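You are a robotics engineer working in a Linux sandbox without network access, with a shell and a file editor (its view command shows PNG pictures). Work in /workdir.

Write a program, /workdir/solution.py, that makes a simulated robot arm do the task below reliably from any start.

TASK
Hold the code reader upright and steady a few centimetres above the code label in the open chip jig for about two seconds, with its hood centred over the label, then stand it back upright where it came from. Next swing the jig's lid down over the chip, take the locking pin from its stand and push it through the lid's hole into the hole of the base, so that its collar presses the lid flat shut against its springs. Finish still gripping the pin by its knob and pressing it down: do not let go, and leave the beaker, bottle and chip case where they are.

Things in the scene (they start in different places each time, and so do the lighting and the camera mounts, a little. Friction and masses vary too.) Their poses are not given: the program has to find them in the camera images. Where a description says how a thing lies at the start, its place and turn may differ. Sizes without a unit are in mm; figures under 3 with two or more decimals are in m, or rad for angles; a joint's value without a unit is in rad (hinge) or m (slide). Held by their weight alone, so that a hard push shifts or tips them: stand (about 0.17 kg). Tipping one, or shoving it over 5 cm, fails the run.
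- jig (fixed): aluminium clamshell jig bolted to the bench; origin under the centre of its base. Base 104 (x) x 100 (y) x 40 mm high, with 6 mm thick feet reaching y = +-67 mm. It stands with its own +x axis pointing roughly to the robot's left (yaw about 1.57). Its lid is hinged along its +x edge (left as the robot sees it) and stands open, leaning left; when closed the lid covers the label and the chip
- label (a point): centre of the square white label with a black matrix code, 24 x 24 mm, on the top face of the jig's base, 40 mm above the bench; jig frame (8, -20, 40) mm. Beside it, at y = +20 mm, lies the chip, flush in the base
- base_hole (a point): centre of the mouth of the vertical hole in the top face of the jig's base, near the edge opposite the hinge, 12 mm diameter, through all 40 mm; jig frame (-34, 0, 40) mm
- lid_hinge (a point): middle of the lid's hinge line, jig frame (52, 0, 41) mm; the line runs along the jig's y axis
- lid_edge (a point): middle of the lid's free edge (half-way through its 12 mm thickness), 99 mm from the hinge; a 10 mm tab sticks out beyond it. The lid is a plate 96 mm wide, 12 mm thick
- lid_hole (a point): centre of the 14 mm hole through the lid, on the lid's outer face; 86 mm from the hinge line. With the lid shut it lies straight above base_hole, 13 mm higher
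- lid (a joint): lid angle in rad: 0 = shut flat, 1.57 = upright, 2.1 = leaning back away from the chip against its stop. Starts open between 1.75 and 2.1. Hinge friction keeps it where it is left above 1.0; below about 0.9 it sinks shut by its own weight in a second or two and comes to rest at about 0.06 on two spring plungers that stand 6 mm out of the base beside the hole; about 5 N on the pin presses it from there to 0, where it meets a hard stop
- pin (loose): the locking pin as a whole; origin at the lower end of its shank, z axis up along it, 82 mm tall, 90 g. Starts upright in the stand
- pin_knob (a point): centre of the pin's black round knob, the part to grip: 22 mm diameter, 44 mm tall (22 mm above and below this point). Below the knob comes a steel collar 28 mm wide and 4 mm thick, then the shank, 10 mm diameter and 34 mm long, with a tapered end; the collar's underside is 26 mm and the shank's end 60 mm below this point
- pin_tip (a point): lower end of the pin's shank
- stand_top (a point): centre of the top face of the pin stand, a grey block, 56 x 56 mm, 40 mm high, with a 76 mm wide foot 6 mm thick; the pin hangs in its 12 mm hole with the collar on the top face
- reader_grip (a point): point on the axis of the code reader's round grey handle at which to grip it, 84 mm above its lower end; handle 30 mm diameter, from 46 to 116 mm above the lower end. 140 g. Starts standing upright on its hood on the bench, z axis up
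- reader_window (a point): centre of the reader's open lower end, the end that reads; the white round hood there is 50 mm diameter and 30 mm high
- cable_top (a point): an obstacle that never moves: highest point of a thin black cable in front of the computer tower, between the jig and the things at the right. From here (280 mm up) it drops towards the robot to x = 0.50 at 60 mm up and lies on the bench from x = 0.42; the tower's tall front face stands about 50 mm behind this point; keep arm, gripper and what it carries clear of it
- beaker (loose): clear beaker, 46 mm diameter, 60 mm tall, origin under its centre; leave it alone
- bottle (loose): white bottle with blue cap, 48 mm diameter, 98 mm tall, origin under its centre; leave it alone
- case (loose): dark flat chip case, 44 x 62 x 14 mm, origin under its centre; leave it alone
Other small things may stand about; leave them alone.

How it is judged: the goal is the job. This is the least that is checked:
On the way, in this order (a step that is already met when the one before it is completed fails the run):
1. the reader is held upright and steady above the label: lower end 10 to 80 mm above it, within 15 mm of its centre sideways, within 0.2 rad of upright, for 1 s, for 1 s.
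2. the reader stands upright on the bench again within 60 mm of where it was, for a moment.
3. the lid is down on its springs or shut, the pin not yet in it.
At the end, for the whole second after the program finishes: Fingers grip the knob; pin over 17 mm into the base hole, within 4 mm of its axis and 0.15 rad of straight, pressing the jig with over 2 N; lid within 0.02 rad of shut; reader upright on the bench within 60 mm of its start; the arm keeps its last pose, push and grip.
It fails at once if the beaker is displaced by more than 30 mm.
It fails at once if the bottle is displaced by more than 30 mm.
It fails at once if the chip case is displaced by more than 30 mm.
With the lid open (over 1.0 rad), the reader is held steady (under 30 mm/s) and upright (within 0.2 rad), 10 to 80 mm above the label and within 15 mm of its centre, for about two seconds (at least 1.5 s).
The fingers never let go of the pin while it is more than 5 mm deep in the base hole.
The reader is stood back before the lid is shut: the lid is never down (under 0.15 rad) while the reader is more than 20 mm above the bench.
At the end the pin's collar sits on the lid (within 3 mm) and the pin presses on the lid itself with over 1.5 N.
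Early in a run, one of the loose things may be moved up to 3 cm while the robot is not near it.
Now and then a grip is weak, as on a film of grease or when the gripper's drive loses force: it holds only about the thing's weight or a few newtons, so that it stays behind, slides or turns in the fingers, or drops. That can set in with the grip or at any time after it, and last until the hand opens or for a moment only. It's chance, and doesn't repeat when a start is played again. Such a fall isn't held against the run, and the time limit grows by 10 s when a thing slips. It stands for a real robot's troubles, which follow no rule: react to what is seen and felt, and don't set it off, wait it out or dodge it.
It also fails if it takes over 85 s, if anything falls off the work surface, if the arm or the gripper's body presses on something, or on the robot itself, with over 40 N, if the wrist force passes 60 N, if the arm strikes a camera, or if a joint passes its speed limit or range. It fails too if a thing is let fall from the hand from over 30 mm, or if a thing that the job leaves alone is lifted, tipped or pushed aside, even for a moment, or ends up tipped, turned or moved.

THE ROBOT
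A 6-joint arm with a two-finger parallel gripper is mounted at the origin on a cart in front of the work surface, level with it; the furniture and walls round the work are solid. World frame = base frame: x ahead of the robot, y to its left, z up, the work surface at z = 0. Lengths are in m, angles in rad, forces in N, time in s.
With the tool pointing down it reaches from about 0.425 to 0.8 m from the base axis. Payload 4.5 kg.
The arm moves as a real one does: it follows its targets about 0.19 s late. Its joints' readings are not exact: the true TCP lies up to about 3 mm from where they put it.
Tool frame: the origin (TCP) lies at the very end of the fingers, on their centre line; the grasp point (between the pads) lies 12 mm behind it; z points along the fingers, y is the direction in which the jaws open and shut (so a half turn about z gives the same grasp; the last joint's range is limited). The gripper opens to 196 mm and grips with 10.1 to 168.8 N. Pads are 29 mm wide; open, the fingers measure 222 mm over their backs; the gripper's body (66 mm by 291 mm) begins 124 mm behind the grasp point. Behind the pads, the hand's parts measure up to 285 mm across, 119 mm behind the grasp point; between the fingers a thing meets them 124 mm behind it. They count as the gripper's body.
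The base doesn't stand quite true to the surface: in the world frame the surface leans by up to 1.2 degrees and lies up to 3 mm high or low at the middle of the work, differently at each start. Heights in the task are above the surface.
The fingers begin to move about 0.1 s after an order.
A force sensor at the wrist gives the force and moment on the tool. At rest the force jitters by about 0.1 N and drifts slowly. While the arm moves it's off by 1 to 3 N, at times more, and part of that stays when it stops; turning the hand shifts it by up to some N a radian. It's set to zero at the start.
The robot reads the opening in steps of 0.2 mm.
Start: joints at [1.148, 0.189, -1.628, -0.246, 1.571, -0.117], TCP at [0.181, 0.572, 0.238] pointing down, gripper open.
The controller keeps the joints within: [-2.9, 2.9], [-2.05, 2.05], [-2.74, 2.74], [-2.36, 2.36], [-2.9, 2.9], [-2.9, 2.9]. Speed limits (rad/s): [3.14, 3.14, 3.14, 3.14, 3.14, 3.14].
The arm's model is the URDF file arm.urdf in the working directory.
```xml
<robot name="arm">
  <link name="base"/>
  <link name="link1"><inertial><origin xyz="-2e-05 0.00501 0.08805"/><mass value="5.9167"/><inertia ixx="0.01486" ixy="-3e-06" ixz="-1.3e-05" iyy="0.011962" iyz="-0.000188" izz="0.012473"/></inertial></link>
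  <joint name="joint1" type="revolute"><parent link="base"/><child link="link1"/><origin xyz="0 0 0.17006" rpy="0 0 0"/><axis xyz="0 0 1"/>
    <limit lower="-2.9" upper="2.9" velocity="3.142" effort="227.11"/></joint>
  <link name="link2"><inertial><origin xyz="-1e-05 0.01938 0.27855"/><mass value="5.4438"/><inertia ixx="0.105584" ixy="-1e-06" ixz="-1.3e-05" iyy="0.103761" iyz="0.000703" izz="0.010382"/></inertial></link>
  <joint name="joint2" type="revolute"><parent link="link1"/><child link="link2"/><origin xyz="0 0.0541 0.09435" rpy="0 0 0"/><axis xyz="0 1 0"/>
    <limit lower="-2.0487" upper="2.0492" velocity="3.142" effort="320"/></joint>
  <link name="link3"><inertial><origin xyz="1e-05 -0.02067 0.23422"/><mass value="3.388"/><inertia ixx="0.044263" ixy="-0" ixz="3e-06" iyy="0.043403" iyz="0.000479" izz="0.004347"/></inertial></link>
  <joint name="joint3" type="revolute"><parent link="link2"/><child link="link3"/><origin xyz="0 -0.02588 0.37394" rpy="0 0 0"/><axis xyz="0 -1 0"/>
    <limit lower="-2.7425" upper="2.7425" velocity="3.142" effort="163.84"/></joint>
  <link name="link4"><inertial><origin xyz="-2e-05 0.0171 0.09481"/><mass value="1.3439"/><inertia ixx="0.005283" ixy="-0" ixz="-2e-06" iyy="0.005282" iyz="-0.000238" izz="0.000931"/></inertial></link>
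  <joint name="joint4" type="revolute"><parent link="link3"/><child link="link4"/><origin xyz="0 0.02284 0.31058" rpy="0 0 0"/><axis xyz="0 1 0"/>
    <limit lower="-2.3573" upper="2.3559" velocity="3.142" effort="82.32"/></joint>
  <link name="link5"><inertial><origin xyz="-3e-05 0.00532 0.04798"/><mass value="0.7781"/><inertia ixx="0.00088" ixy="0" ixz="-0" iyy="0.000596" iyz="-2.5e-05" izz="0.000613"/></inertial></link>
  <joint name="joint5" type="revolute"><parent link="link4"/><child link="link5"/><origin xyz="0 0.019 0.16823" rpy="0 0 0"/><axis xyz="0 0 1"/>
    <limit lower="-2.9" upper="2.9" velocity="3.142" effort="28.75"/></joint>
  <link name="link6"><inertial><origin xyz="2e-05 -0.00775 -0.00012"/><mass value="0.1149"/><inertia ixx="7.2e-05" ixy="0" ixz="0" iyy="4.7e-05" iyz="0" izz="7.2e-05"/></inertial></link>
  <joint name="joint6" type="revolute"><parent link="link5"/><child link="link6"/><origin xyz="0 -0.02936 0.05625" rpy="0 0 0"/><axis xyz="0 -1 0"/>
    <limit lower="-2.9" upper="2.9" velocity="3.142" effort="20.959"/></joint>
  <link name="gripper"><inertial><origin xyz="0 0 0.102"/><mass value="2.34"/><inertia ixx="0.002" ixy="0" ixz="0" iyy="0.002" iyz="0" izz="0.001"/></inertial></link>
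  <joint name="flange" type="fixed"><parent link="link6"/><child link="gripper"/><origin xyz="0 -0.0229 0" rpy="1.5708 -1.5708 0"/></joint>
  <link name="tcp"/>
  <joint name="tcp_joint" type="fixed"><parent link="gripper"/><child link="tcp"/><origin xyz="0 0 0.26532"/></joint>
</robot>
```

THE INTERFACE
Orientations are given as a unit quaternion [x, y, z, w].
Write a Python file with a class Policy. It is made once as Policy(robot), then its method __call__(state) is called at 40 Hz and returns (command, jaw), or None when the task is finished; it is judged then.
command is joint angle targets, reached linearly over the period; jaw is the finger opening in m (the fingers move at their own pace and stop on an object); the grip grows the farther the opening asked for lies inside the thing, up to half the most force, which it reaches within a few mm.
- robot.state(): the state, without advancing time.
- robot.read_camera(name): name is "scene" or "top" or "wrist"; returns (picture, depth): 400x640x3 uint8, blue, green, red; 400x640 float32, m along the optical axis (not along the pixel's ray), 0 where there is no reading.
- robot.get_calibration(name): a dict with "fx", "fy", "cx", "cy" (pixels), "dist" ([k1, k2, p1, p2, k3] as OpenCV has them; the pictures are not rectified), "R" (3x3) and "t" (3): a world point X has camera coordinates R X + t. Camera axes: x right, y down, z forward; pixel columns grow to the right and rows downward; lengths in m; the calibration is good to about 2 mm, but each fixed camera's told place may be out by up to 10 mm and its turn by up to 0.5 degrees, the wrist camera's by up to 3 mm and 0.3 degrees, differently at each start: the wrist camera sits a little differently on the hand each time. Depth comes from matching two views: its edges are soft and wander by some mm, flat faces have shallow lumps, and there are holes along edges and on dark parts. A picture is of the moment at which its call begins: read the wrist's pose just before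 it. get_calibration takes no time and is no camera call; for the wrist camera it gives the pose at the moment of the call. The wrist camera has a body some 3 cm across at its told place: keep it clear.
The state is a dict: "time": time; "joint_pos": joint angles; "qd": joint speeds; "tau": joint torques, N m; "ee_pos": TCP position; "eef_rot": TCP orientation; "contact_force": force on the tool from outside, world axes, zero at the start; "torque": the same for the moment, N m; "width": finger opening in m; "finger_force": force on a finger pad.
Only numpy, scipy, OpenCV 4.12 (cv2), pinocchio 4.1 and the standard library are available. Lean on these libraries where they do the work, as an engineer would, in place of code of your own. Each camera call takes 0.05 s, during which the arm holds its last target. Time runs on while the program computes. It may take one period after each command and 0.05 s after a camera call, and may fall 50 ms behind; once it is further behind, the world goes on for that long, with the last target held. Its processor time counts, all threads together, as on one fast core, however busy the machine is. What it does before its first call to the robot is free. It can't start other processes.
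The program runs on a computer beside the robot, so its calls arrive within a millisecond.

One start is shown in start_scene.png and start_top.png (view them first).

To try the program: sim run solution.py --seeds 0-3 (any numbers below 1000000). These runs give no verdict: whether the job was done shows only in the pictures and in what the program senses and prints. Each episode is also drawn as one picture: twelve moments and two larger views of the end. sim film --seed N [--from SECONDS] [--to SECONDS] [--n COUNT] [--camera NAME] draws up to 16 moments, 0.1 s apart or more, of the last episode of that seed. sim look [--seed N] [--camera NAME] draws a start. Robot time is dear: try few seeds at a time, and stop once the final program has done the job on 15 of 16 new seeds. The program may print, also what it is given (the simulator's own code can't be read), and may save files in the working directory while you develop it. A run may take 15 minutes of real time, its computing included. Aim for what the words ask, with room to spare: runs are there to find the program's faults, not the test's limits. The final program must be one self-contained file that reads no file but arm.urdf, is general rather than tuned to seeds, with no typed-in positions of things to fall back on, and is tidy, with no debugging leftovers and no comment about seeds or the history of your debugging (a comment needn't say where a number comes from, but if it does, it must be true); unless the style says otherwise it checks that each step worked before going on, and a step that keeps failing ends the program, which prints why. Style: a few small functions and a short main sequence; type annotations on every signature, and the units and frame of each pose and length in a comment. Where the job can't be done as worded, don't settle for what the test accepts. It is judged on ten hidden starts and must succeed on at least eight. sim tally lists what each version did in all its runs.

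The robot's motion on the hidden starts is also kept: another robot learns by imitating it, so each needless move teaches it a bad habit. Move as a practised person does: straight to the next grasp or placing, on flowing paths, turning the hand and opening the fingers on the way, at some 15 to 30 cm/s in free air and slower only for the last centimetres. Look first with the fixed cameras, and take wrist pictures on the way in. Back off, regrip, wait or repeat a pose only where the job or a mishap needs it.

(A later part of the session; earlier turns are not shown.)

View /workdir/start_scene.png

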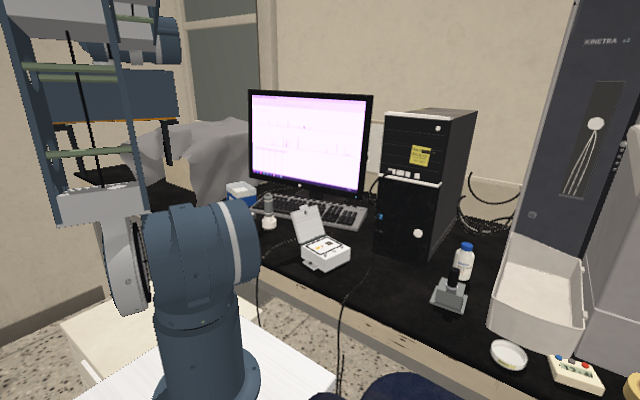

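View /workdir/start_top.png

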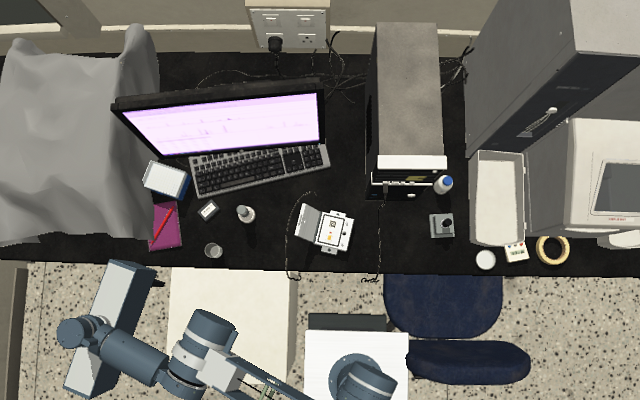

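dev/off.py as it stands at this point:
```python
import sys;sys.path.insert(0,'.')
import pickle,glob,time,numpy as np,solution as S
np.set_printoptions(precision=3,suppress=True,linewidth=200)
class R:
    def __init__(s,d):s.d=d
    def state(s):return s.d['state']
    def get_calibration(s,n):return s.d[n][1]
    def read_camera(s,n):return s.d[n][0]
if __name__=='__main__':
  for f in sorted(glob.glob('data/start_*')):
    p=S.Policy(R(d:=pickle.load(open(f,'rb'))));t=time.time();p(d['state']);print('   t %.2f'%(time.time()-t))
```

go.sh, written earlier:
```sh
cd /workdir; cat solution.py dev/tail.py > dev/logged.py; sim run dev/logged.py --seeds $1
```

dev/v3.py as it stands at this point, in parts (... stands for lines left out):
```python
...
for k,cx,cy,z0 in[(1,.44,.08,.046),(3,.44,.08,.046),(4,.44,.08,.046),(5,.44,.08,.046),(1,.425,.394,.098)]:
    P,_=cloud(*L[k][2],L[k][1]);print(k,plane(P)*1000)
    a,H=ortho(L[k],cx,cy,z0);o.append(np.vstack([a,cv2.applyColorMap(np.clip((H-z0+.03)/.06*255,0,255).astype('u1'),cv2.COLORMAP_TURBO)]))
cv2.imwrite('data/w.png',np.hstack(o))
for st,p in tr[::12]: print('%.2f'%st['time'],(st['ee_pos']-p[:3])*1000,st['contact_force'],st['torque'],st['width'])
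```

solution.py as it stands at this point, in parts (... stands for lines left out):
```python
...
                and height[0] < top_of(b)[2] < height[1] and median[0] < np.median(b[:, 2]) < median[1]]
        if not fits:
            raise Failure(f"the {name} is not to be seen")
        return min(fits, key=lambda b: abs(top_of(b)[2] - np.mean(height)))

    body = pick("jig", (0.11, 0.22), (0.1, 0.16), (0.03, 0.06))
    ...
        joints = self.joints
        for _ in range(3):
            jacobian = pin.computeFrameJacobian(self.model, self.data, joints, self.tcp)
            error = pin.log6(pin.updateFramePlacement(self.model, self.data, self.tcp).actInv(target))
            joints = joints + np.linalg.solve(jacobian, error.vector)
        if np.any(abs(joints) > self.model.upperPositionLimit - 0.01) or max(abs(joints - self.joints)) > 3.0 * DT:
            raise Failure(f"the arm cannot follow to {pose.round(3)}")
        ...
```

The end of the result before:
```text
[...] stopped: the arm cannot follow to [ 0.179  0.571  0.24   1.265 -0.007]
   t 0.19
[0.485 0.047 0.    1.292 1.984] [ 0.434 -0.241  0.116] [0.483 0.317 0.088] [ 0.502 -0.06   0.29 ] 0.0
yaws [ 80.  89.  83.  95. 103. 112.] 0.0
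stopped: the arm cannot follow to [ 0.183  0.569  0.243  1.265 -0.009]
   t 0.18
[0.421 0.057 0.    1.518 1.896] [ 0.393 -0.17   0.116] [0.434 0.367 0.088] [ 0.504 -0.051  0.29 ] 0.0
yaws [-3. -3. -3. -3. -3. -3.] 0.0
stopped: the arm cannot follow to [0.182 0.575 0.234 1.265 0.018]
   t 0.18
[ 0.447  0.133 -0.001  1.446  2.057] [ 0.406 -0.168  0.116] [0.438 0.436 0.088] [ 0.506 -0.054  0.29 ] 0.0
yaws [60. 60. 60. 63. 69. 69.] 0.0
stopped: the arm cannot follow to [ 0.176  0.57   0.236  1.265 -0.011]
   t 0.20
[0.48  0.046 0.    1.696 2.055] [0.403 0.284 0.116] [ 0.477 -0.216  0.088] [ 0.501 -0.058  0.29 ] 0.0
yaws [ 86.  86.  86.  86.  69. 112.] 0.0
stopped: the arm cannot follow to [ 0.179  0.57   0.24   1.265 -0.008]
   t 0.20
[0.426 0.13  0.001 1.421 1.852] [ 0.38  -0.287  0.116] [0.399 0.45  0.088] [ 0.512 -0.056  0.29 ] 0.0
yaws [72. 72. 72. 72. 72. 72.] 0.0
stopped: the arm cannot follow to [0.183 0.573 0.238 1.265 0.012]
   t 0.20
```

```bash
cd /workdir; python3 - <<'E'
s=open('solution.py').read()
s=s.replace("""            error = pin.log6(pin.updateFramePlacement(self.model, self.data, self.tcp).actInv(target))
""","""            pin.framesForwardKinematics(self.model, self.data, joints)
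            error = pin.log6(self.data.oMf[self.tcp].actInv(target))
""")
s=s.replace("return min(fits, key=lambda b: abs(top_of(b)[2] - np.mean(height)))","return max(fits, key=lambda b: np.sum(abs(b[:, 2] - np.mean(height)) < 0.006))")
open('solution.py','w').write(s)
E
OMP_NUM_THREADS=1 python3 dev/off.py | grep -E "stopped|0.454  0.104"; bash dev/go.sh 1-2
```

```text
[ 0.454  0.104 -0.001  1.269  1.907] [0.456 0.378 0.116] [ 0.438 -0.184  0.088] [ 0.508 -0.054  0.29 ] 0.0
seed 1: ran (28.32 s, 0.15 s of it while the program computed)
  peaks (forces smoothed over 0.04 s; joint_speed as a share of its limit): {'wrist_N': 16.99, 'joint_speed': 0.29}
  printed:
    [0.4274 0.0878 0.0009 1.8655 1.9067] [ 0.4234 -0.1966  0.116 ] [0.4204 0.3145 0.088 ] [ 0.503  -0.0534  0.29  ] 0.1
    yaws [69. 69. 69. 74. 80. 89.] 0.25
    top reader [ 0.4234 -0.1966  0.116 ] None
    top reader [ 0.4234 -0.1966  0.116 ] [ 0.42   -0.195   0.1151]
    hand [ 0.0042 -0.0003  0.0439]
    jig [ 0.4238  0.0869 -0.0005  1.8674  1.901 ] [ 0.0044 -0.      0.044 ]
    jig [ 0.4218  0.086  -0.0006  1.8646  1.8979] [0.004  0.0001 0.0439]
    jig [ 0.4217  0.0863 -0.0001  1.8619  1.8992] [ 0.004  -0.0002  0.0439]
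    lid 0.6196905848722246
    top pin [0.4204 0.3145 0.088 ] [0.421  0.3164 0.0863]
    top pin [0.4204 0.3145 0.088 ] [0.4205 0.3165 0.0866]
    hand [ 0.0013 -0.      0.0337]
    hole None [0.4315 0.0538 0.0579] [ 0.0013 -0.0002  0.0336] None
    hole None [0.4315 0.0538 0.0579] [ 0.0016 -0.0004  0.0336] 0.054019620370519966
    hole [0.4297 0.047  0.057 ] [0.4315 0.0538 0.0579] [ 0.0013 -0.0001  0.0336] 0.04963145250767685
    data/run_5521744959.pkl end 27.0
seed 2: ran (31.67 s, 0.14 s of it while the program computed)
  peaks (forces smoothed over 0.04 s; joint_speed as a share of its limit): {'wrist_N': 31.25, 'joint_speed': 0.5}
  printed:
    [ 0.4933  0.0462 -0.0009  1.2331  2.015 ] [ 0.4674 -0.1247  0.116 ] [0.49   0.3536 0.088 ] [ 0.5058 -0.0597  0.29  ] 0.1
    yaws [-152.  -92. -152.  -95.    6.  109.] 0.2417
    top reader [ 0.4674 -0.1247  0.116 ] [ 0.4693 -0.1183  0.1137]
    top reader [ 0.4674 -0.1247  0.116 ] [ 0.4703 -0.119   0.1137]
    hand [0.0031 0.     0.0439]
    jig [ 0.4877  0.0457 -0.0022  1.2684  1.9202] [ 0.0028 -0.0001  0.0438]
    jig [ 0.4908  0.0571 -0.0018  1.2529  1.9156] [ 0.003  -0.0001  0.0439]
    jig [ 0.4909  0.0571 -0.0017  1.252   1.9156] [0.0027 0.0001 0.0439]
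    lid 0.6401195910330814
    top pin [0.49   0.3536 0.088 ] None
    top pin [0.49   0.3536 0.088 ] [0.4867 0.3601 0.0854]
    hand [ 0.0001 -0.0005  0.034 ]
    hole None [0.4802 0.0248 0.0563] [0.0002 0.     0.0341] None
    hole None [0.4802 0.0248 0.0563] [ 0.0008 -0.0004  0.034 ] 0.058288416719020325
    hole [0.4836 0.0174 0.0558] [0.4802 0.0248 0.0563] [0.0002 0.0001 0.0339] 0.05547998405435875
    data/run_5528381981.pkl end 30.4
seed 1 drawn, picture: /workdir/pics/film_31_1.png
seed 2 drawn, picture: /workdir/pics/film_31_2.png
2 run
```

View /workdir/pics/film_31_2.png

```bash
cd /workdir; cat > dev/lg.py <<'E'
import sys;sys.path.insert(0,'.')
import pickle,numpy as np,cv2,pinocchio as pin,solution as S
np.set_printoptions(precision=1,suppress=True,linewidth=200,floatmode='fixed')
def load(f): return pickle.load(open(f,'rb'))
def trace(f,t0,t1,n=4):
    V,tr,B=load(f);B=pin.SE3(B)
    for st,p,j in [x for x in tr if t0<=x[0]['time']<=t1][::n]:
        print('%.2f'%st['time'],'cmd',p[:3]*1000,'%.0f %.0f'%tuple(np.degrees(p[3:])),'act',B.actInv(st['ee_pos'])*1000,'F',st['contact_force'],'w %.1f/%.0f ff %.1f'%(st['width']*1000,j*1000,st['finger_force']))
def sheet(f,out,t0=0,t1=99,cols=4):
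    V,tr,B=load(f);I=[]
    for n,st,c,(im,z) in V:
        if n=='wrist' and t0<=st['time']<=t1:
            a=cv2.resize(im[100:260,200:440],None,fx=2,fy=2,interpolation=cv2.INTER_CUBIC);cv2.putText(a,'%.1f'%st['time'],(5,20),0,.6,(0,255,255),2);I.append(a)
    I+=[I[0]*0]*(-len(I)%cols)
    cv2.imwrite(out,np.vstack([np.hstack(I[i:i+cols]) for i in range(0,len(I),cols)]))
if __name__=='__main__':
    f=sys.argv[1]
    if sys.argv[2]=='s': sheet(f,'data/w.png',*map(float,sys.argv[3:5]))
    else: trace(f,float(sys.argv[2]),float(sys.argv[3]),int(sys.argv[4]))
E
python3 dev/lg.py data/run_5521744959.pkl 0 28 8;python3 dev/lg.py data/run_5528381981.pkl 24 31 6; python3 dev/lg.py data/run_5521744959.pkl s 1 99
```

View /workdir/data/w.png

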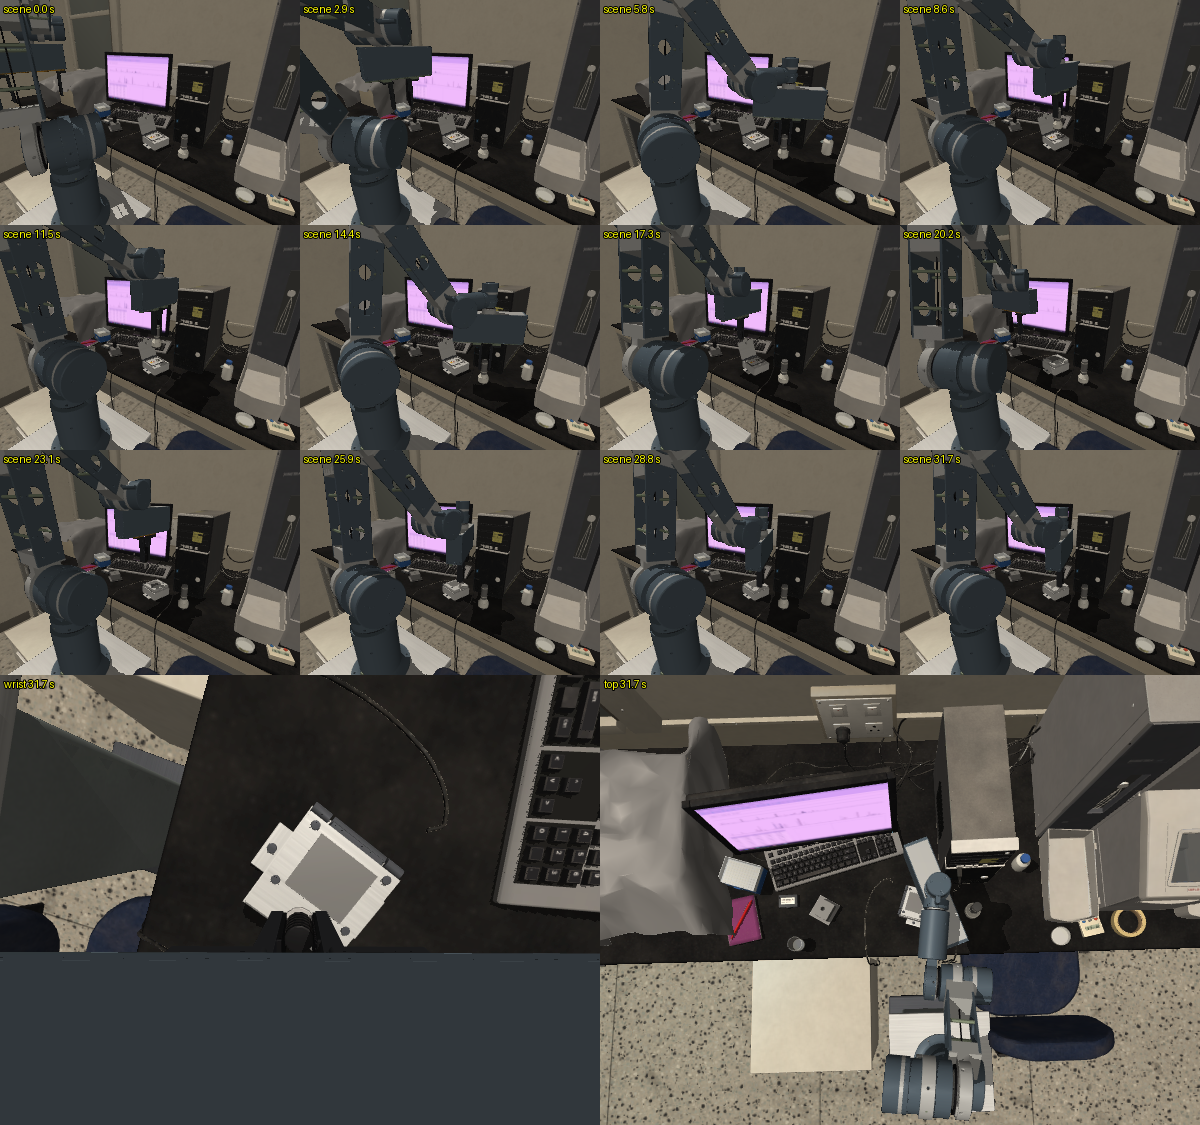

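```text
0.00 cmd [175.5 571.6 232.0] 72 -0 act [175.5 571.6 231.8] F [0.0 0.0 0.0] w 196.6/70 ff 0.0
0.45 cmd [174.2 567.4 241.5] 72 -0 act [175.2 571.1 232.2] F [ 0.0  0.5 -0.6] w 182.7/70 ff 0.0
0.65 cmd [172.3 531.6 251.4] 72 -0 act [173.9 564.1 242.4] F [ 0.4  2.7 -0.4] w 139.6/70 ff 0.0
0.85 cmd [177.8 476.6 251.3] 71 -0 act [173.7 529.4 251.7] F [-1.0  0.7  0.2] w 95.2/70 ff 0.0
1.05 cmd [187.3 421.6 247.9] 71 -0 act [179.1 477.3 252.8] F [-1.3 -0.1  1.4] w 70.6/70 ff 0.0
1.25 cmd [199.1 367.0 243.4] 70 -0 act [188.4 422.7 249.8] F [0.1 0.3 0.3] w 70.0/70 ff 0.0
1.45 cmd [212.6 313.0 238.2] 70 -0 act [200.1 368.2 245.3] F [ 1.6  1.2 -0.7] w 70.0/70 ff 0.0
1.65 cmd [227.5 259.3 232.5] 70 -0 act [213.7 314.1 240.0] F [-1.0  2.0 -0.4] w 70.0/70 ff 0.0
1.85 cmd [243.6 206.0 226.6] 70 -0 act [228.8 260.4 234.2] F [0.7 0.9 2.6] w 70.0/70 ff 0.0
2.05 cmd [260.9 153.1 220.3] 69 -0 act [245.0 207.2 228.1] F [-0.2  0.5  0.3] w 70.0/70 ff 0.0
2.25 cmd [279.2 100.6 213.8] 69 -0 act [262.4 154.5 221.7] F [ 1.8  1.0 -0.8] w 70.0/70 ff 0.0
2.45 cmd [298.7  48.5 207.0] 69 -0 act [280.3 102.2 214.7] F [ 0.5 -0.9 -0.6] w 70.0/70 ff 0.0
2.65 cmd [319.5  -3.0 199.8] 69 -0 act [300.0  50.4 208.5] F [0.4 0.6 1.2] w 70.0/70 ff 0.0
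2.85 cmd [341.6 -53.8 192.0] 69 -0 act [320.8  -0.9 201.5] F [ 0.8 -0.1  0.9] w 70.0/70 ff 0.0
3.05 cmd [ 365.4 -103.8  183.3] 69 -0 act [342.3 -51.6 193.1] F [-0.3 -1.4 -1.0] w 70.0/70 ff 0.0
3.30 cmd [ 391.4 -151.7  172.4] 69 -0 act [ 368.8 -108.1  183.2] F [-1.0  1.1 -0.5] w 70.0/70 ff 0.0
3.50 cmd [ 414.7 -186.8  158.1] 69 -0 act [ 391.8 -149.5  173.7] F [-0.4 -0.0 -0.5] w 70.0/70 ff 0.0
3.75 cmd [ 422.6 -196.2  131.5] 69 -0 act [ 416.4 -187.2  155.0] F [ 2.2 -0.7 -0.2] w 70.0/70 ff 0.0
3.95 cmd [ 420.0 -195.0   94.5] 69 -0 act [ 422.4 -195.1  131.1] F [-1.0 -0.7 -1.5] w 70.0/70 ff 0.0
4.15 cmd [ 420.0 -195.0   74.9] 69 -0 act [ 421.2 -195.1   97.9] F [ 0.4 -0.2 -0.4] w 70.0/70 ff 0.0
4.35 cmd [ 420.0 -195.0   71.1] 69 -0 act [ 420.7 -194.9   78.7] F [-0.1  0.4 -0.4] w 70.0/70 ff 0.0
4.55 cmd [ 420.0 -195.0   71.1] 69 -0 act [ 420.4 -195.0   72.8] F [ 0.4  0.1 -0.3] w 70.0/15 ff 0.0
4.75 cmd [ 420.0 -195.0   71.1] 69 -0 act [ 420.2 -195.0   71.6] F [ 0.8 -0.2 -0.3] w 35.1/15 ff 1.2
5.00 cmd [ 420.0 -195.0   77.2] 69 -0 act [ 420.1 -195.0   71.4] F [ 0.5 -0.4  2.8] w 29.1/15 ff 84.0
5.20 cmd [ 414.6 -192.6  105.8] 69 -0 act [ 418.9 -194.4   78.5] F [ 0.2  0.2 -2.3] w 29.1/15 ff 84.0
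5.40 cmd [ 386.9 -167.7  141.2] 69 -0 act [ 411.2 -190.1  106.1] F [ 1.1 -1.9 -2.3] w 29.1/15 ff 84.0
5.60 cmd [ 365.4 -124.7  169.2] 69 -0 act [ 388.3 -166.6  140.9] F [-0.5  0.2 -1.4] w 29.1/15 ff 84.0
5.80 cmd [356.7 -73.8 190.2] 69 -0 act [ 367.8 -124.8  168.2] F [-0.5 -0.3 -1.5] w 29.1/15 ff 84.0
6.00 cmd [361.2 -20.0 204.2] 69 -0 act [359.3 -74.7 188.7] F [-2.2 -1.7  0.1] w 29.1/15 ff 84.0
6.20 cmd [378.9  32.5 209.6] 69 -0 act [363.6 -21.9 202.7] F [-1.8  1.5  0.0] w 29.1/15 ff 84.0
6.45 cmd [407.9  76.8 201.8] 69 -0 act [383.1  36.1 208.5] F [-0.3 -0.2 -1.2] w 29.1/15 ff 84.0
6.70 cmd [435.4  98.3 179.1] 69 -0 act [415.1  79.9 196.3] F [ 0.0 -0.2 -0.7] w 29.1/15 ff 84.0
6.90 cmd [438.6  99.5 154.7] 69 -0 act [433.8  95.0 178.4] F [ 1.6  0.8 -0.9] w 29.1/15 ff 84.0
7.10 cmd [438.6  99.5 146.6] 69 -0 act [438.1  98.0 157.1] F [-0.4  0.5 -1.8] w 29.1/15 ff 84.0
7.30 cmd [438.6  99.5 146.4] 69 -0 act [438.6  98.8 148.4] F [-0.3 -0.4 -1.8] w 29.1/15 ff 84.0
7.55 cmd [438.6  99.5 146.4] 69 -0 act [438.7  99.3 146.7] F [-0.4 -0.0 -1.0] w 29.1/15 ff 84.0
7.75 cmd [438.6  99.5 146.4] 69 -0 act [438.7  99.5 146.5] F [-0.2 -0.3 -0.6] w 29.1/15 ff 84.0
7.95 cmd [438.6  99.5 146.4] 69 -0 act [438.6  99.5 146.4] F [-0.1 -0.0 -0.8] w 29.1/15 ff 84.0
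8.15 cmd [438.6  99.5 146.4] 69 -0 act [438.6  99.5 146.4] F [-0.1  0.1 -0.6] w 29.1/15 ff 84.0
8.35 cmd [438.6  99.5 146.4] 69 -0 act [438.6  99.5 146.4] F [-0.1 -0.0 -0.7] w 29.1/15 ff 84.0
8.55 cmd [438.6  99.5 146.4] 69 -0 act [438.6  99.5 146.4] F [ 0.0  0.1 -0.5] w 29.1/15 ff 84.0
8.75 cmd [438.6  99.5 146.4] 69 -0 act [438.6  99.5 146.4] F [ 0.0 -0.0 -0.6] w 29.1/15 ff 84.0
8.95 cmd [438.6  99.5 146.4] 69 -0 act [438.6  99.5 146.4] F [-0.0  0.1 -0.7] w 29.1/15 ff 84.0
9.15 cmd [438.6  99.5 146.4] 69 -0 act [438.6  99.5 146.4] F [ 0.1  0.1 -0.7] w 29.1/15 ff 84.0
9.35 cmd [438.6  99.5 146.4] 69 -0 act [438.6  99.5 146.4] F [-0.1 -0.1 -0.7] w 29.1/15 ff 84.0
9.55 cmd [438.6  99.5 152.4] 69 -0 act [438.6  99.5 146.4] F [ 0.3  0.2 -0.3] w 29.1/15 ff 84.0
9.75 cmd [433.1  97.2 179.6] 69 -0 act [437.9  99.5 154.0] F [ 0.2  0.3 -1.4] w 29.1/15 ff 84.0
9.95 cmd [400.2  70.7 203.9] 69 -0 act [429.6  95.2 179.2] F [ 1.7  1.7 -1.7] w 29.1/15 ff 84.0
10.15 cmd [371.3  23.9 210.9] 69 -0 act [401.8  68.6 202.9] F [0.2 1.0 1.9] w 29.1/15 ff 84.0
10.35 cmd [356.4 -29.6 205.9] 69 -0 act [375.0  23.4 210.4] F [-0.0 -0.2  0.4] w 29.1/15 ff 84.0
10.55 cmd [355.2 -83.7 192.6] 69 -0 act [359.9 -28.6 205.4] F [-1.0 -1.2 -1.7] w 29.1/15 ff 84.0
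10.75 cmd [ 367.4 -134.0  172.1] 69 -0 act [358.9 -81.7 193.1] F [-0.9  0.5 -1.7] w 29.1/15 ff 84.0
10.95 cmd [ 392.2 -174.7  143.8] 69 -0 act [ 371.0 -131.3  173.1] F [-0.1  0.8  1.2] w 29.1/15 ff 84.0
11.15 cmd [ 416.8 -193.7  111.3] 69 -0 act [ 393.7 -170.6  144.8] F [ 0.7 -1.4 -1.3] w 29.1/15 ff 84.0
11.35 cmd [ 420.0 -195.0   83.0] 69 -0 act [ 415.1 -190.3  113.2] F [ 2.1  0.3 -1.1] w 29.1/15 ff 84.0
11.55 cmd [ 420.0 -195.0   71.9] 69 -0 act [ 420.2 -193.8   86.0] F [ 0.2 -0.4 -1.4] w 29.1/15 ff 84.0
11.75 cmd [ 420.0 -195.0   71.1] 69 -0 act [ 420.6 -194.4   74.3] F [ 0.2  0.1 -1.8] w 29.1/15 ff 84.0
11.95 cmd [ 420.0 -195.0   71.1] 69 -0 act [ 420.3 -194.8   71.8] F [-0.0 -0.3 -1.0] w 29.1/15 ff 84.0
12.15 cmd [ 420.0 -195.0   71.1] 69 -0 act [ 420.2 -195.0   71.4] F [-0.2  0.1 -0.0] w 29.1/60 ff 84.0
12.35 cmd [ 420.0 -195.0   72.1] 69 -0 act [ 420.1 -195.0   71.3] F [ 0.3 -0.4  0.0] w 57.4/60 ff 0.0
12.55 cmd [ 420.0 -195.0   89.3] 69 -0 act [ 419.2 -194.5   72.3] F [ 0.3  0.2 -0.7] w 60.0/60 ff 0.0
12.75 cmd [ 419.8 -194.9  127.6] 69 -0 act [ 419.5 -194.9   91.1] F [-1.0 -0.9 -0.3] w 60.0/60 ff 0.0
12.95 cmd [ 402.4 -182.2  158.8] 69 -0 act [ 418.5 -194.8  125.7] F [ 2.0 -0.4  1.6] w 60.0/0 ff 0.0
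13.15 cmd [ 372.2 -142.7  182.1] 69 -0 act [ 401.0 -179.8  158.0] F [ 0.6 -0.3  1.8] w 41.2/0 ff 0.0
13.35 cmd [349.4 -93.7 196.3] 69 -0 act [ 374.2 -142.6  182.0] F [ 0.8 -0.9  0.1] w 3.0/0 ff 0.0
13.55 cmd [334.1 -40.7 205.2] 69 -0 act [351.8 -94.5 196.6] F [-0.5  0.4  1.3] w 0.5/0 ff 0.0
13.75 cmd [325.6  14.4 209.7] 70 -0 act [336.7 -41.7 205.4] F [ 1.2 -0.7  0.8] w 0.5/0 ff 0.0
13.95 cmd [324.2  70.3 210.2] 70 -0 act [328.0  13.1 209.1] F [-1.3  0.8 -0.2] w 0.5/0 ff 0.0
14.15 cmd [330.7 125.5 205.7] 71 -0 act [326.2  68.3 209.6] F [1.2 0.0 1.0] w 0.5/0 ff 0.0
14.35 cmd [347.0 177.4 194.1] 73 -0 act [332.9 122.8 205.4] F [-0.7  0.1  1.1] w 0.5/0 ff 0.0
14.55 cmd [371.4 213.7 171.6] 74 -0 act [349.3 173.5 193.9] F [-0.9  1.9  0.4] w 0.5/0 ff 0.0
14.75 cmd [381.7 219.9 138.7] 74 0 act [371.0 208.1 171.9] F [ 1.7  1.7 -0.2] w 0.5/0 ff 0.0
14.95 cmd [388.6 196.9 113.1] 74 0 act [381.8 215.9 139.9] F [-0.5  1.4 -1.3] w 0.5/0 ff 0.0
15.15 cmd [402.8 149.3 107.8] 74 0 act [390.0 193.2 116.6] F [-3.6  2.7  4.1] w 0.5/0 ff 5.0
15.35 cmd [413.1 115.0 101.8] 74 0 act [403.8 152.5 109.8] F [-0.4  2.8  6.2] w 0.5/0 ff 2.5
15.55 cmd [417.6 100.0  93.0] 74 0 act [413.0 118.9 102.3] F [-0.6  1.9 -0.1] w 0.5/0 ff 0.9
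15.75 cmd [418.3  97.8  90.9] 74 0 act [417.2 102.2  94.2] F [-0.0  0.9 -1.1] w 0.5/0 ff 0.2
16.00 cmd [418.3  97.8  99.3] 74 0 act [418.1  98.1  91.5] F [ 0.3  0.0 -0.2] w 9.5/62 ff 0.0
16.20 cmd [418.3  99.5 131.1] 75 0 act [417.6  97.7 101.1] F [-1.0  0.6 -1.3] w 51.9/62 ff 0.0
16.40 cmd [418.6 129.3 152.7] 76 0 act [418.7 101.7 129.3] F [ 0.2 -1.3  0.8] w 61.8/62 ff 0.0
16.60 cmd [419.1 183.9 159.2] 77 0 act [419.7 131.5 150.5] F [-0.1 -1.1  0.4] w 62.0/62 ff 0.0
16.85 cmd [419.8 240.0 159.3] 78 0 act [420.6 194.7 159.5] F [ 1.2  2.3 -0.7] w 62.0/62 ff 0.0
17.05 cmd [420.7 291.6 151.7] 79 0 act [420.7 239.9 158.7] F [0.5 0.2 0.1] w 62.0/62 ff 0.0
17.25 cmd [420.9 315.5 128.7] 80 0 act [421.6 287.0 150.9] F [0.1 1.7 0.1] w 62.0/62 ff 0.0
17.50 cmd [420.5 316.5  87.8] 80 0 act [422.4 313.0 125.2] F [1.0 1.4 1.0] w 62.0/62 ff 0.0
17.70 cmd [420.5 316.5  61.4] 80 0 act [421.9 315.6  89.9] F [ 0.9  2.1 -1.5] w 62.0/62 ff 0.0
17.90 cmd [420.5 316.5  53.0] 80 0 act [421.4 315.7  64.4] F [ 0.9  0.9 -1.0] w 62.0/62 ff 0.0
18.10 cmd [420.5 316.5  52.6] 80 0 act [421.1 316.1  54.9] F [ 0.8  0.4 -0.4] w 62.0/7 ff 0.0
18.30 cmd [420.5 316.5  52.6] 80 0 act [420.8 316.5  53.2] F [0.7 0.1 0.1] w 37.9/7 ff 0.0
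18.55 cmd [420.5 316.5  55.4] 80 0 act [420.8 316.6  53.0] F [-0.4 -0.5  3.1] w 20.9/7 ff 84.3
18.75 cmd [420.5 316.5  79.5] 80 0 act [419.3 315.8  55.8] F [ 0.6 -0.1 -2.2] w 20.9/7 ff 84.3
18.95 cmd [420.8 309.7 117.9] 81 0 act [419.7 316.3  80.6] F [ 0.9  0.8 -2.4] w 20.9/7 ff 84.3
19.15 cmd [422.6 267.2 142.9] 82 0 act [420.6 306.2 115.4] F [-0.0  1.2 -2.0] w 20.9/7 ff 84.3
19.35 cmd [424.8 214.0 159.7] 84 0 act [423.3 267.2 141.8] F [ 0.2  1.2 -1.0] w 20.9/7 ff 84.3
19.55 cmd [427.0 159.9 173.1] 85 0 act [425.6 215.5 159.4] F [ 0.6  0.3 -1.3] w 20.9/7 ff 84.3
19.80 cmd [429.3 106.3 182.7] 87 0 act [428.5 151.0 175.2] F [ 2.2 -1.1 -0.5] w 20.9/7 ff 84.3
20.00 cmd [431.0  66.3 182.0] 88 0 act [430.1 107.9 182.2] F [ 0.1  0.1 -0.4] w 20.9/7 ff 84.3
20.25 cmd [431.5  53.8 155.8] 89 0 act [431.2  65.6 177.3] F [ 0.7 -0.3 -0.1] w 20.9/7 ff 84.3
20.50 cmd [430.9  51.3 125.2] 89 0 act [431.6  55.6 149.8] F [ 0.6  0.8 -1.2] w 20.9/7 ff 84.3
20.70 cmd [429.8  45.7 112.5] 89 0 act [430.9  51.5 126.9] F [ 1.2  0.7 -0.8] w 20.9/7 ff 84.3
20.90 cmd [429.8  45.7 111.4] 89 0 act [429.9  47.2 114.6] F [ 0.3 -0.8 -2.2] w 20.9/7 ff 84.3
21.10 cmd [429.8  45.7 110.0] 89 0 act [430.0  46.1 112.1] F [ 0.7  0.4 -0.8] w 20.9/7 ff 84.3
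21.30 cmd [429.8  45.7 107.1] 89 0 act [429.9  45.8 110.0] F [ 0.8  0.7 -0.8] w 20.9/7 ff 84.3
21.50 cmd [429.8  45.7 104.3] 89 0 act [429.8  45.7 107.1] F [ 0.1  0.7 -0.7] w 20.9/7 ff 84.3
21.70 cmd [429.8  45.7 101.9] 89 0 act [430.1  45.7 104.6] F [0.1 0.2 2.2] w 20.9/7 ff 84.3
21.90 cmd [429.8  45.7  99.9] 89 0 act [430.2  45.5 102.3] F [0.5 0.0 3.1] w 20.9/7 ff 84.3
22.10 cmd [429.8  45.7  98.3] 89 0 act [430.3  45.5 100.4] F [-1.4  0.1  9.8] w 20.9/7 ff 84.3
22.30 cmd [429.6  45.7  98.5] 89 0 act [431.3  45.5 100.2] F [-2.5  0.7 16.1] w 20.9/7 ff 84.4
22.50 cmd [429.3  45.7  98.8] 89 0 act [431.3  45.5 100.2] F [-2.6  0.8 16.9] w 20.9/7 ff 84.4
22.70 cmd [429.1  45.7  99.1] 89 0 act [431.3  45.5 100.2] F [-2.6  0.4 16.2] w 20.9/7 ff 84.4
22.90 cmd [429.1  45.7  99.3] 89 0 act [431.1  45.5 100.3] F [ 1.2  0.6 12.1] w 20.9/7 ff 84.4
23.10 cmd [429.1  45.7  99.3] 89 0 act [431.0  45.5 100.3] F [ 2.7  0.6 10.2] w 20.9/7 ff 84.4
23.30 cmd [429.1  45.7  99.3] 89 0 act [431.0  45.5 100.4] F [2.9 0.8 9.9] w 20.9/7 ff 84.4
23.50 cmd [429.1  45.7  99.2] 89 0 act [431.0  45.5 100.4] F [ 2.6  0.7 10.1] w 20.9/7 ff 84.4
23.70 cmd [429.1  45.7  99.2] 89 0 act [430.9  45.5 100.3] F [2.8 0.8 9.9] w 20.9/7 ff 84.4
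23.90 cmd [429.2  45.7  99.1] 89 0 act [430.9  45.5 100.4] F [ 3.0  0.5 10.1] w 20.9/7 ff 84.4
24.10 cmd [429.2  45.7  99.1] 89 0 act [430.9  45.5 100.3] F [ 2.8  0.4 10.2] w 20.9/7 ff 84.4
24.30 cmd [429.2  45.7  99.0] 89 0 act [431.0  45.5 100.4] F [ 3.1  0.6 10.3] w 20.9/7 ff 84.4
24.50 cmd [429.3  45.7  99.0] 89 0 act [431.0  45.5 100.4] F [3.0 0.8 9.9] w 20.9/7 ff 84.4
24.70 cmd [429.3  45.7  98.9] 89 0 act [431.0  45.5 100.4] F [2.5 0.8 9.8] w 20.9/7 ff 84.4
24.90 cmd [429.3  45.7  98.8] 89 0 act [431.0  45.5 100.4] F [2.2 0.9 9.6] w 20.9/7 ff 84.4
25.10 cmd [429.3  45.7  98.7] 89 0 act [431.0  45.5 100.4] F [ 2.0  0.6 10.1] w 20.9/7 ff 84.4
25.30 cmd [429.3  45.7  98.7] 89 0 act [431.0  45.5 100.4] F [ 1.8  0.7 10.4] w 20.9/7 ff 84.4
25.50 cmd [429.3  45.7  98.7] 89 0 act [431.0  45.5 100.3] F [ 1.5  0.5 11.0] w 20.9/7 ff 84.4
25.70 cmd [429.3  45.7  98.7] 89 0 act [431.0  45.5 100.3] F [ 1.4  0.7 11.4] w 20.9/7 ff 84.4
25.90 cmd [429.3  45.7  98.8] 89 0 act [431.0  45.5 100.3] F [ 1.3  0.8 11.6] w 20.9/7 ff 84.4
26.10 cmd [429.3  45.7  98.8] 89 0 act [431.0  45.5 100.3] F [ 1.2  0.7 11.4] w 20.9/7 ff 84.4
26.30 cmd [429.3  45.7  98.8] 89 0 act [431.0  45.5 100.3] F [ 1.3  0.8 11.5] w 20.9/7 ff 84.4
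26.50 cmd [429.3  45.7  98.9] 89 0 act [431.0  45.5 100.3] F [ 1.3  0.9 11.4] w 20.9/7 ff 84.4
26.70 cmd [429.3  45.7  98.9] 89 0 act [431.0  45.5 100.3] F [ 1.4  0.8 11.4] w 20.9/7 ff 84.4
26.90 cmd [429.3  45.7  99.0] 89 0 act [431.0  45.5 100.3] F [ 1.4  0.9 11.6] w 20.9/7 ff 84.4
24.02 cmd [483.6  17.1 111.6] 109 0 act [481.7  22.7 128.7] F [ 0.2 -0.5 -1.4] w 20.9/7 ff 84.4
24.17 cmd [483.6  17.1 109.8] 109 0 act [483.0  18.9 116.6] F [ 0.6  0.5 -1.6] w 20.9/7 ff 84.4
24.32 cmd [483.6  17.1 109.8] 109 0 act [483.6  17.6 111.7] F [ 0.0 -0.4 -1.3] w 20.9/7 ff 84.4
24.47 cmd [483.6  17.1 108.1] 109 0 act [483.8  17.3 110.4] F [ 0.2 -0.3 -0.3] w 20.9/7 ff 84.4
24.62 cmd [483.6  17.1 106.0] 109 0 act [483.7  17.2 108.8] F [ 0.3  0.0 -0.7] w 20.9/7 ff 84.4
24.77 cmd [483.6  17.1 103.9] 109 0 act [483.7  17.1 106.8] F [-0.1  0.2 -0.8] w 20.9/7 ff 84.4
24.92 cmd [483.6  17.1 101.8] 109 0 act [483.6  17.1 104.6] F [ 0.3  0.1 -0.8] w 20.9/7 ff 84.4
25.07 cmd [483.6  17.1 100.0] 109 0 act [483.9  17.0 102.8] F [-0.8 -0.2  1.8] w 20.9/7 ff 84.4
25.22 cmd [483.6  17.1  98.4] 109 0 act [483.9  17.0 100.9] F [ 0.1 -0.2  2.0] w 20.9/7 ff 84.4
25.37 cmd [483.6  17.3  96.5] 109 0 act [483.5  17.7  98.7] F [-2.0  3.4  1.8] w 20.9/7 ff 84.4
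25.52 cmd [483.5  17.4  94.9] 109 0 act [483.5  17.7  97.0] F [-2.6  3.5  2.7] w 20.9/7 ff 84.4
25.67 cmd [483.3  17.6  93.5] 109 0 act [483.5  17.8  95.4] F [-2.7  3.9  3.4] w 20.9/7 ff 84.4
25.82 cmd [483.2  17.8  91.8] 109 0 act [483.0  18.2  93.6] F [-2.0  5.4  0.3] w 20.9/7 ff 84.4
25.97 cmd [483.1  18.0  89.9] 109 0 act [482.9  18.4  92.0] F [-1.8  4.4  0.6] w 20.9/7 ff 84.4
26.12 cmd [483.1  18.3  88.0] 109 0 act [483.0  18.4  90.3] F [-1.7  4.1  0.7] w 20.9/7 ff 84.4
26.27 cmd [483.0  18.5  86.1] 109 0 act [483.0  18.4  88.5] F [-2.4  4.4  0.2] w 20.9/7 ff 84.4
26.42 cmd [482.9  18.7  84.1] 109 0 act [482.9  18.5  86.6] F [-1.9  4.7  0.4] w 20.9/7 ff 84.4
26.57 cmd [482.8  18.9  82.1] 109 0 act [482.9  18.5  84.8] F [-1.8  3.2 -0.2] w 20.9/7 ff 84.4
26.72 cmd [482.7  19.0  80.2] 109 0 act [482.9  18.7  82.9] F [-2.4  3.6  1.7] w 20.9/7 ff 84.4
26.87 cmd [482.5  19.2  78.7] 109 0 act [482.5  18.9  80.8] F [-2.8  4.2  0.4] w 20.9/7 ff 84.4
27.02 cmd [482.4  19.4  76.8] 109 0 act [482.4  19.1  79.1] F [-2.6  4.2  0.2] w 20.9/7 ff 84.4
27.17 cmd [482.3  19.6  74.8] 109 0 act [482.4  19.3  77.3] F [-1.9  3.3  0.5] w 20.9/7 ff 84.4
27.32 cmd [482.2  19.8  72.8] 109 0 act [482.4  19.4  75.5] F [-1.7  3.3  0.3] w 20.9/7 ff 84.4
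27.47 cmd [482.1  19.9  70.8] 109 0 act [482.3  19.4  73.5] F [-1.5  2.1  0.1] w 20.9/7 ff 84.4
27.62 cmd [482.1  20.0  68.8] 109 0 act [482.3  19.5  71.6] F [-1.2  1.5 -0.3] w 20.9/7 ff 84.4
27.77 cmd [482.0  20.0  67.0] 109 0 act [482.3  19.6  69.7] F [-1.6  1.7  2.2] w 20.9/7 ff 84.4
27.92 cmd [482.0  20.1  65.5] 109 0 act [482.3  19.6  67.9] F [-1.5  1.1  2.8] w 20.9/7 ff 84.4
28.07 cmd [482.0  20.1  64.1] 109 0 act [482.3  19.7  66.3] F [-0.8  0.4  3.4] w 20.9/7 ff 84.4
28.22 cmd [481.9  20.1  63.0] 109 0 act [482.4  19.7  65.0] F [-2.5 -0.2 10.1] w 20.9/7 ff 84.4
28.37 cmd [481.5  20.1  63.2] 109 0 act [483.0  19.7  64.7] F [-13.8  -0.2  27.1] w 20.9/7 ff 84.5
28.52 cmd [480.9  20.2  63.4] 109 0 act [483.0  19.7  64.7] F [-12.9  -0.1  28.4] w 20.9/7 ff 84.5
28.67 cmd [480.4  20.2  63.6] 109 0 act [482.9  19.7  64.7] F [-6.7  0.1 23.8] w 20.9/7 ff 84.4
28.82 cmd [480.3  20.2  63.9] 109 0 act [482.6  19.7  64.8] F [-0.4  1.1 16.2] w 20.9/7 ff 84.4
28.97 cmd [480.3  20.2  64.0] 109 0 act [482.5  19.8  64.9] F [ 0.9  1.0 12.1] w 20.9/7 ff 84.4
29.12 cmd [480.3  20.2  64.0] 109 0 act [482.4  19.8  65.0] F [ 2.0  0.9 10.5] w 20.9/7 ff 84.4
29.27 cmd [480.4  20.2  64.0] 109 0 act [482.3  19.8  65.0] F [ 1.9  0.5 10.5] w 20.9/7 ff 84.4
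29.42 cmd [480.4  20.3  63.9] 109 0 act [482.4  19.8  65.0] F [ 1.8  0.6 10.5] w 20.9/7 ff 84.4
29.57 cmd [480.5  20.3  63.9] 109 0 act [482.3  19.8  65.0] F [ 1.8  0.8 10.3] w 20.9/7 ff 84.4
29.72 cmd [480.6  20.3  63.8] 109 0 act [482.3  19.8  65.0] F [ 1.8  0.7 10.4] w 20.9/7 ff 84.4
29.87 cmd [480.6  20.3  63.8] 109 0 act [482.4  19.8  65.0] F [ 1.7 -0.2 10.6] w 20.9/7 ff 84.4
30.02 cmd [480.6  20.3  63.8] 109 0 act [482.3  19.8  65.0] F [ 1.3 -0.2 10.8] w 20.9/7 ff 84.4
30.17 cmd [480.6  20.3  63.8] 109 0 act [482.4  19.8  65.0] F [ 1.6 -0.2 10.9] w 20.9/7 ff 84.4
30.32 cmd [480.6  20.3  63.8] 109 0 act [482.3  19.8  65.0] F [ 1.7 -0.1 10.6] w 20.9/7 ff 84.4
```

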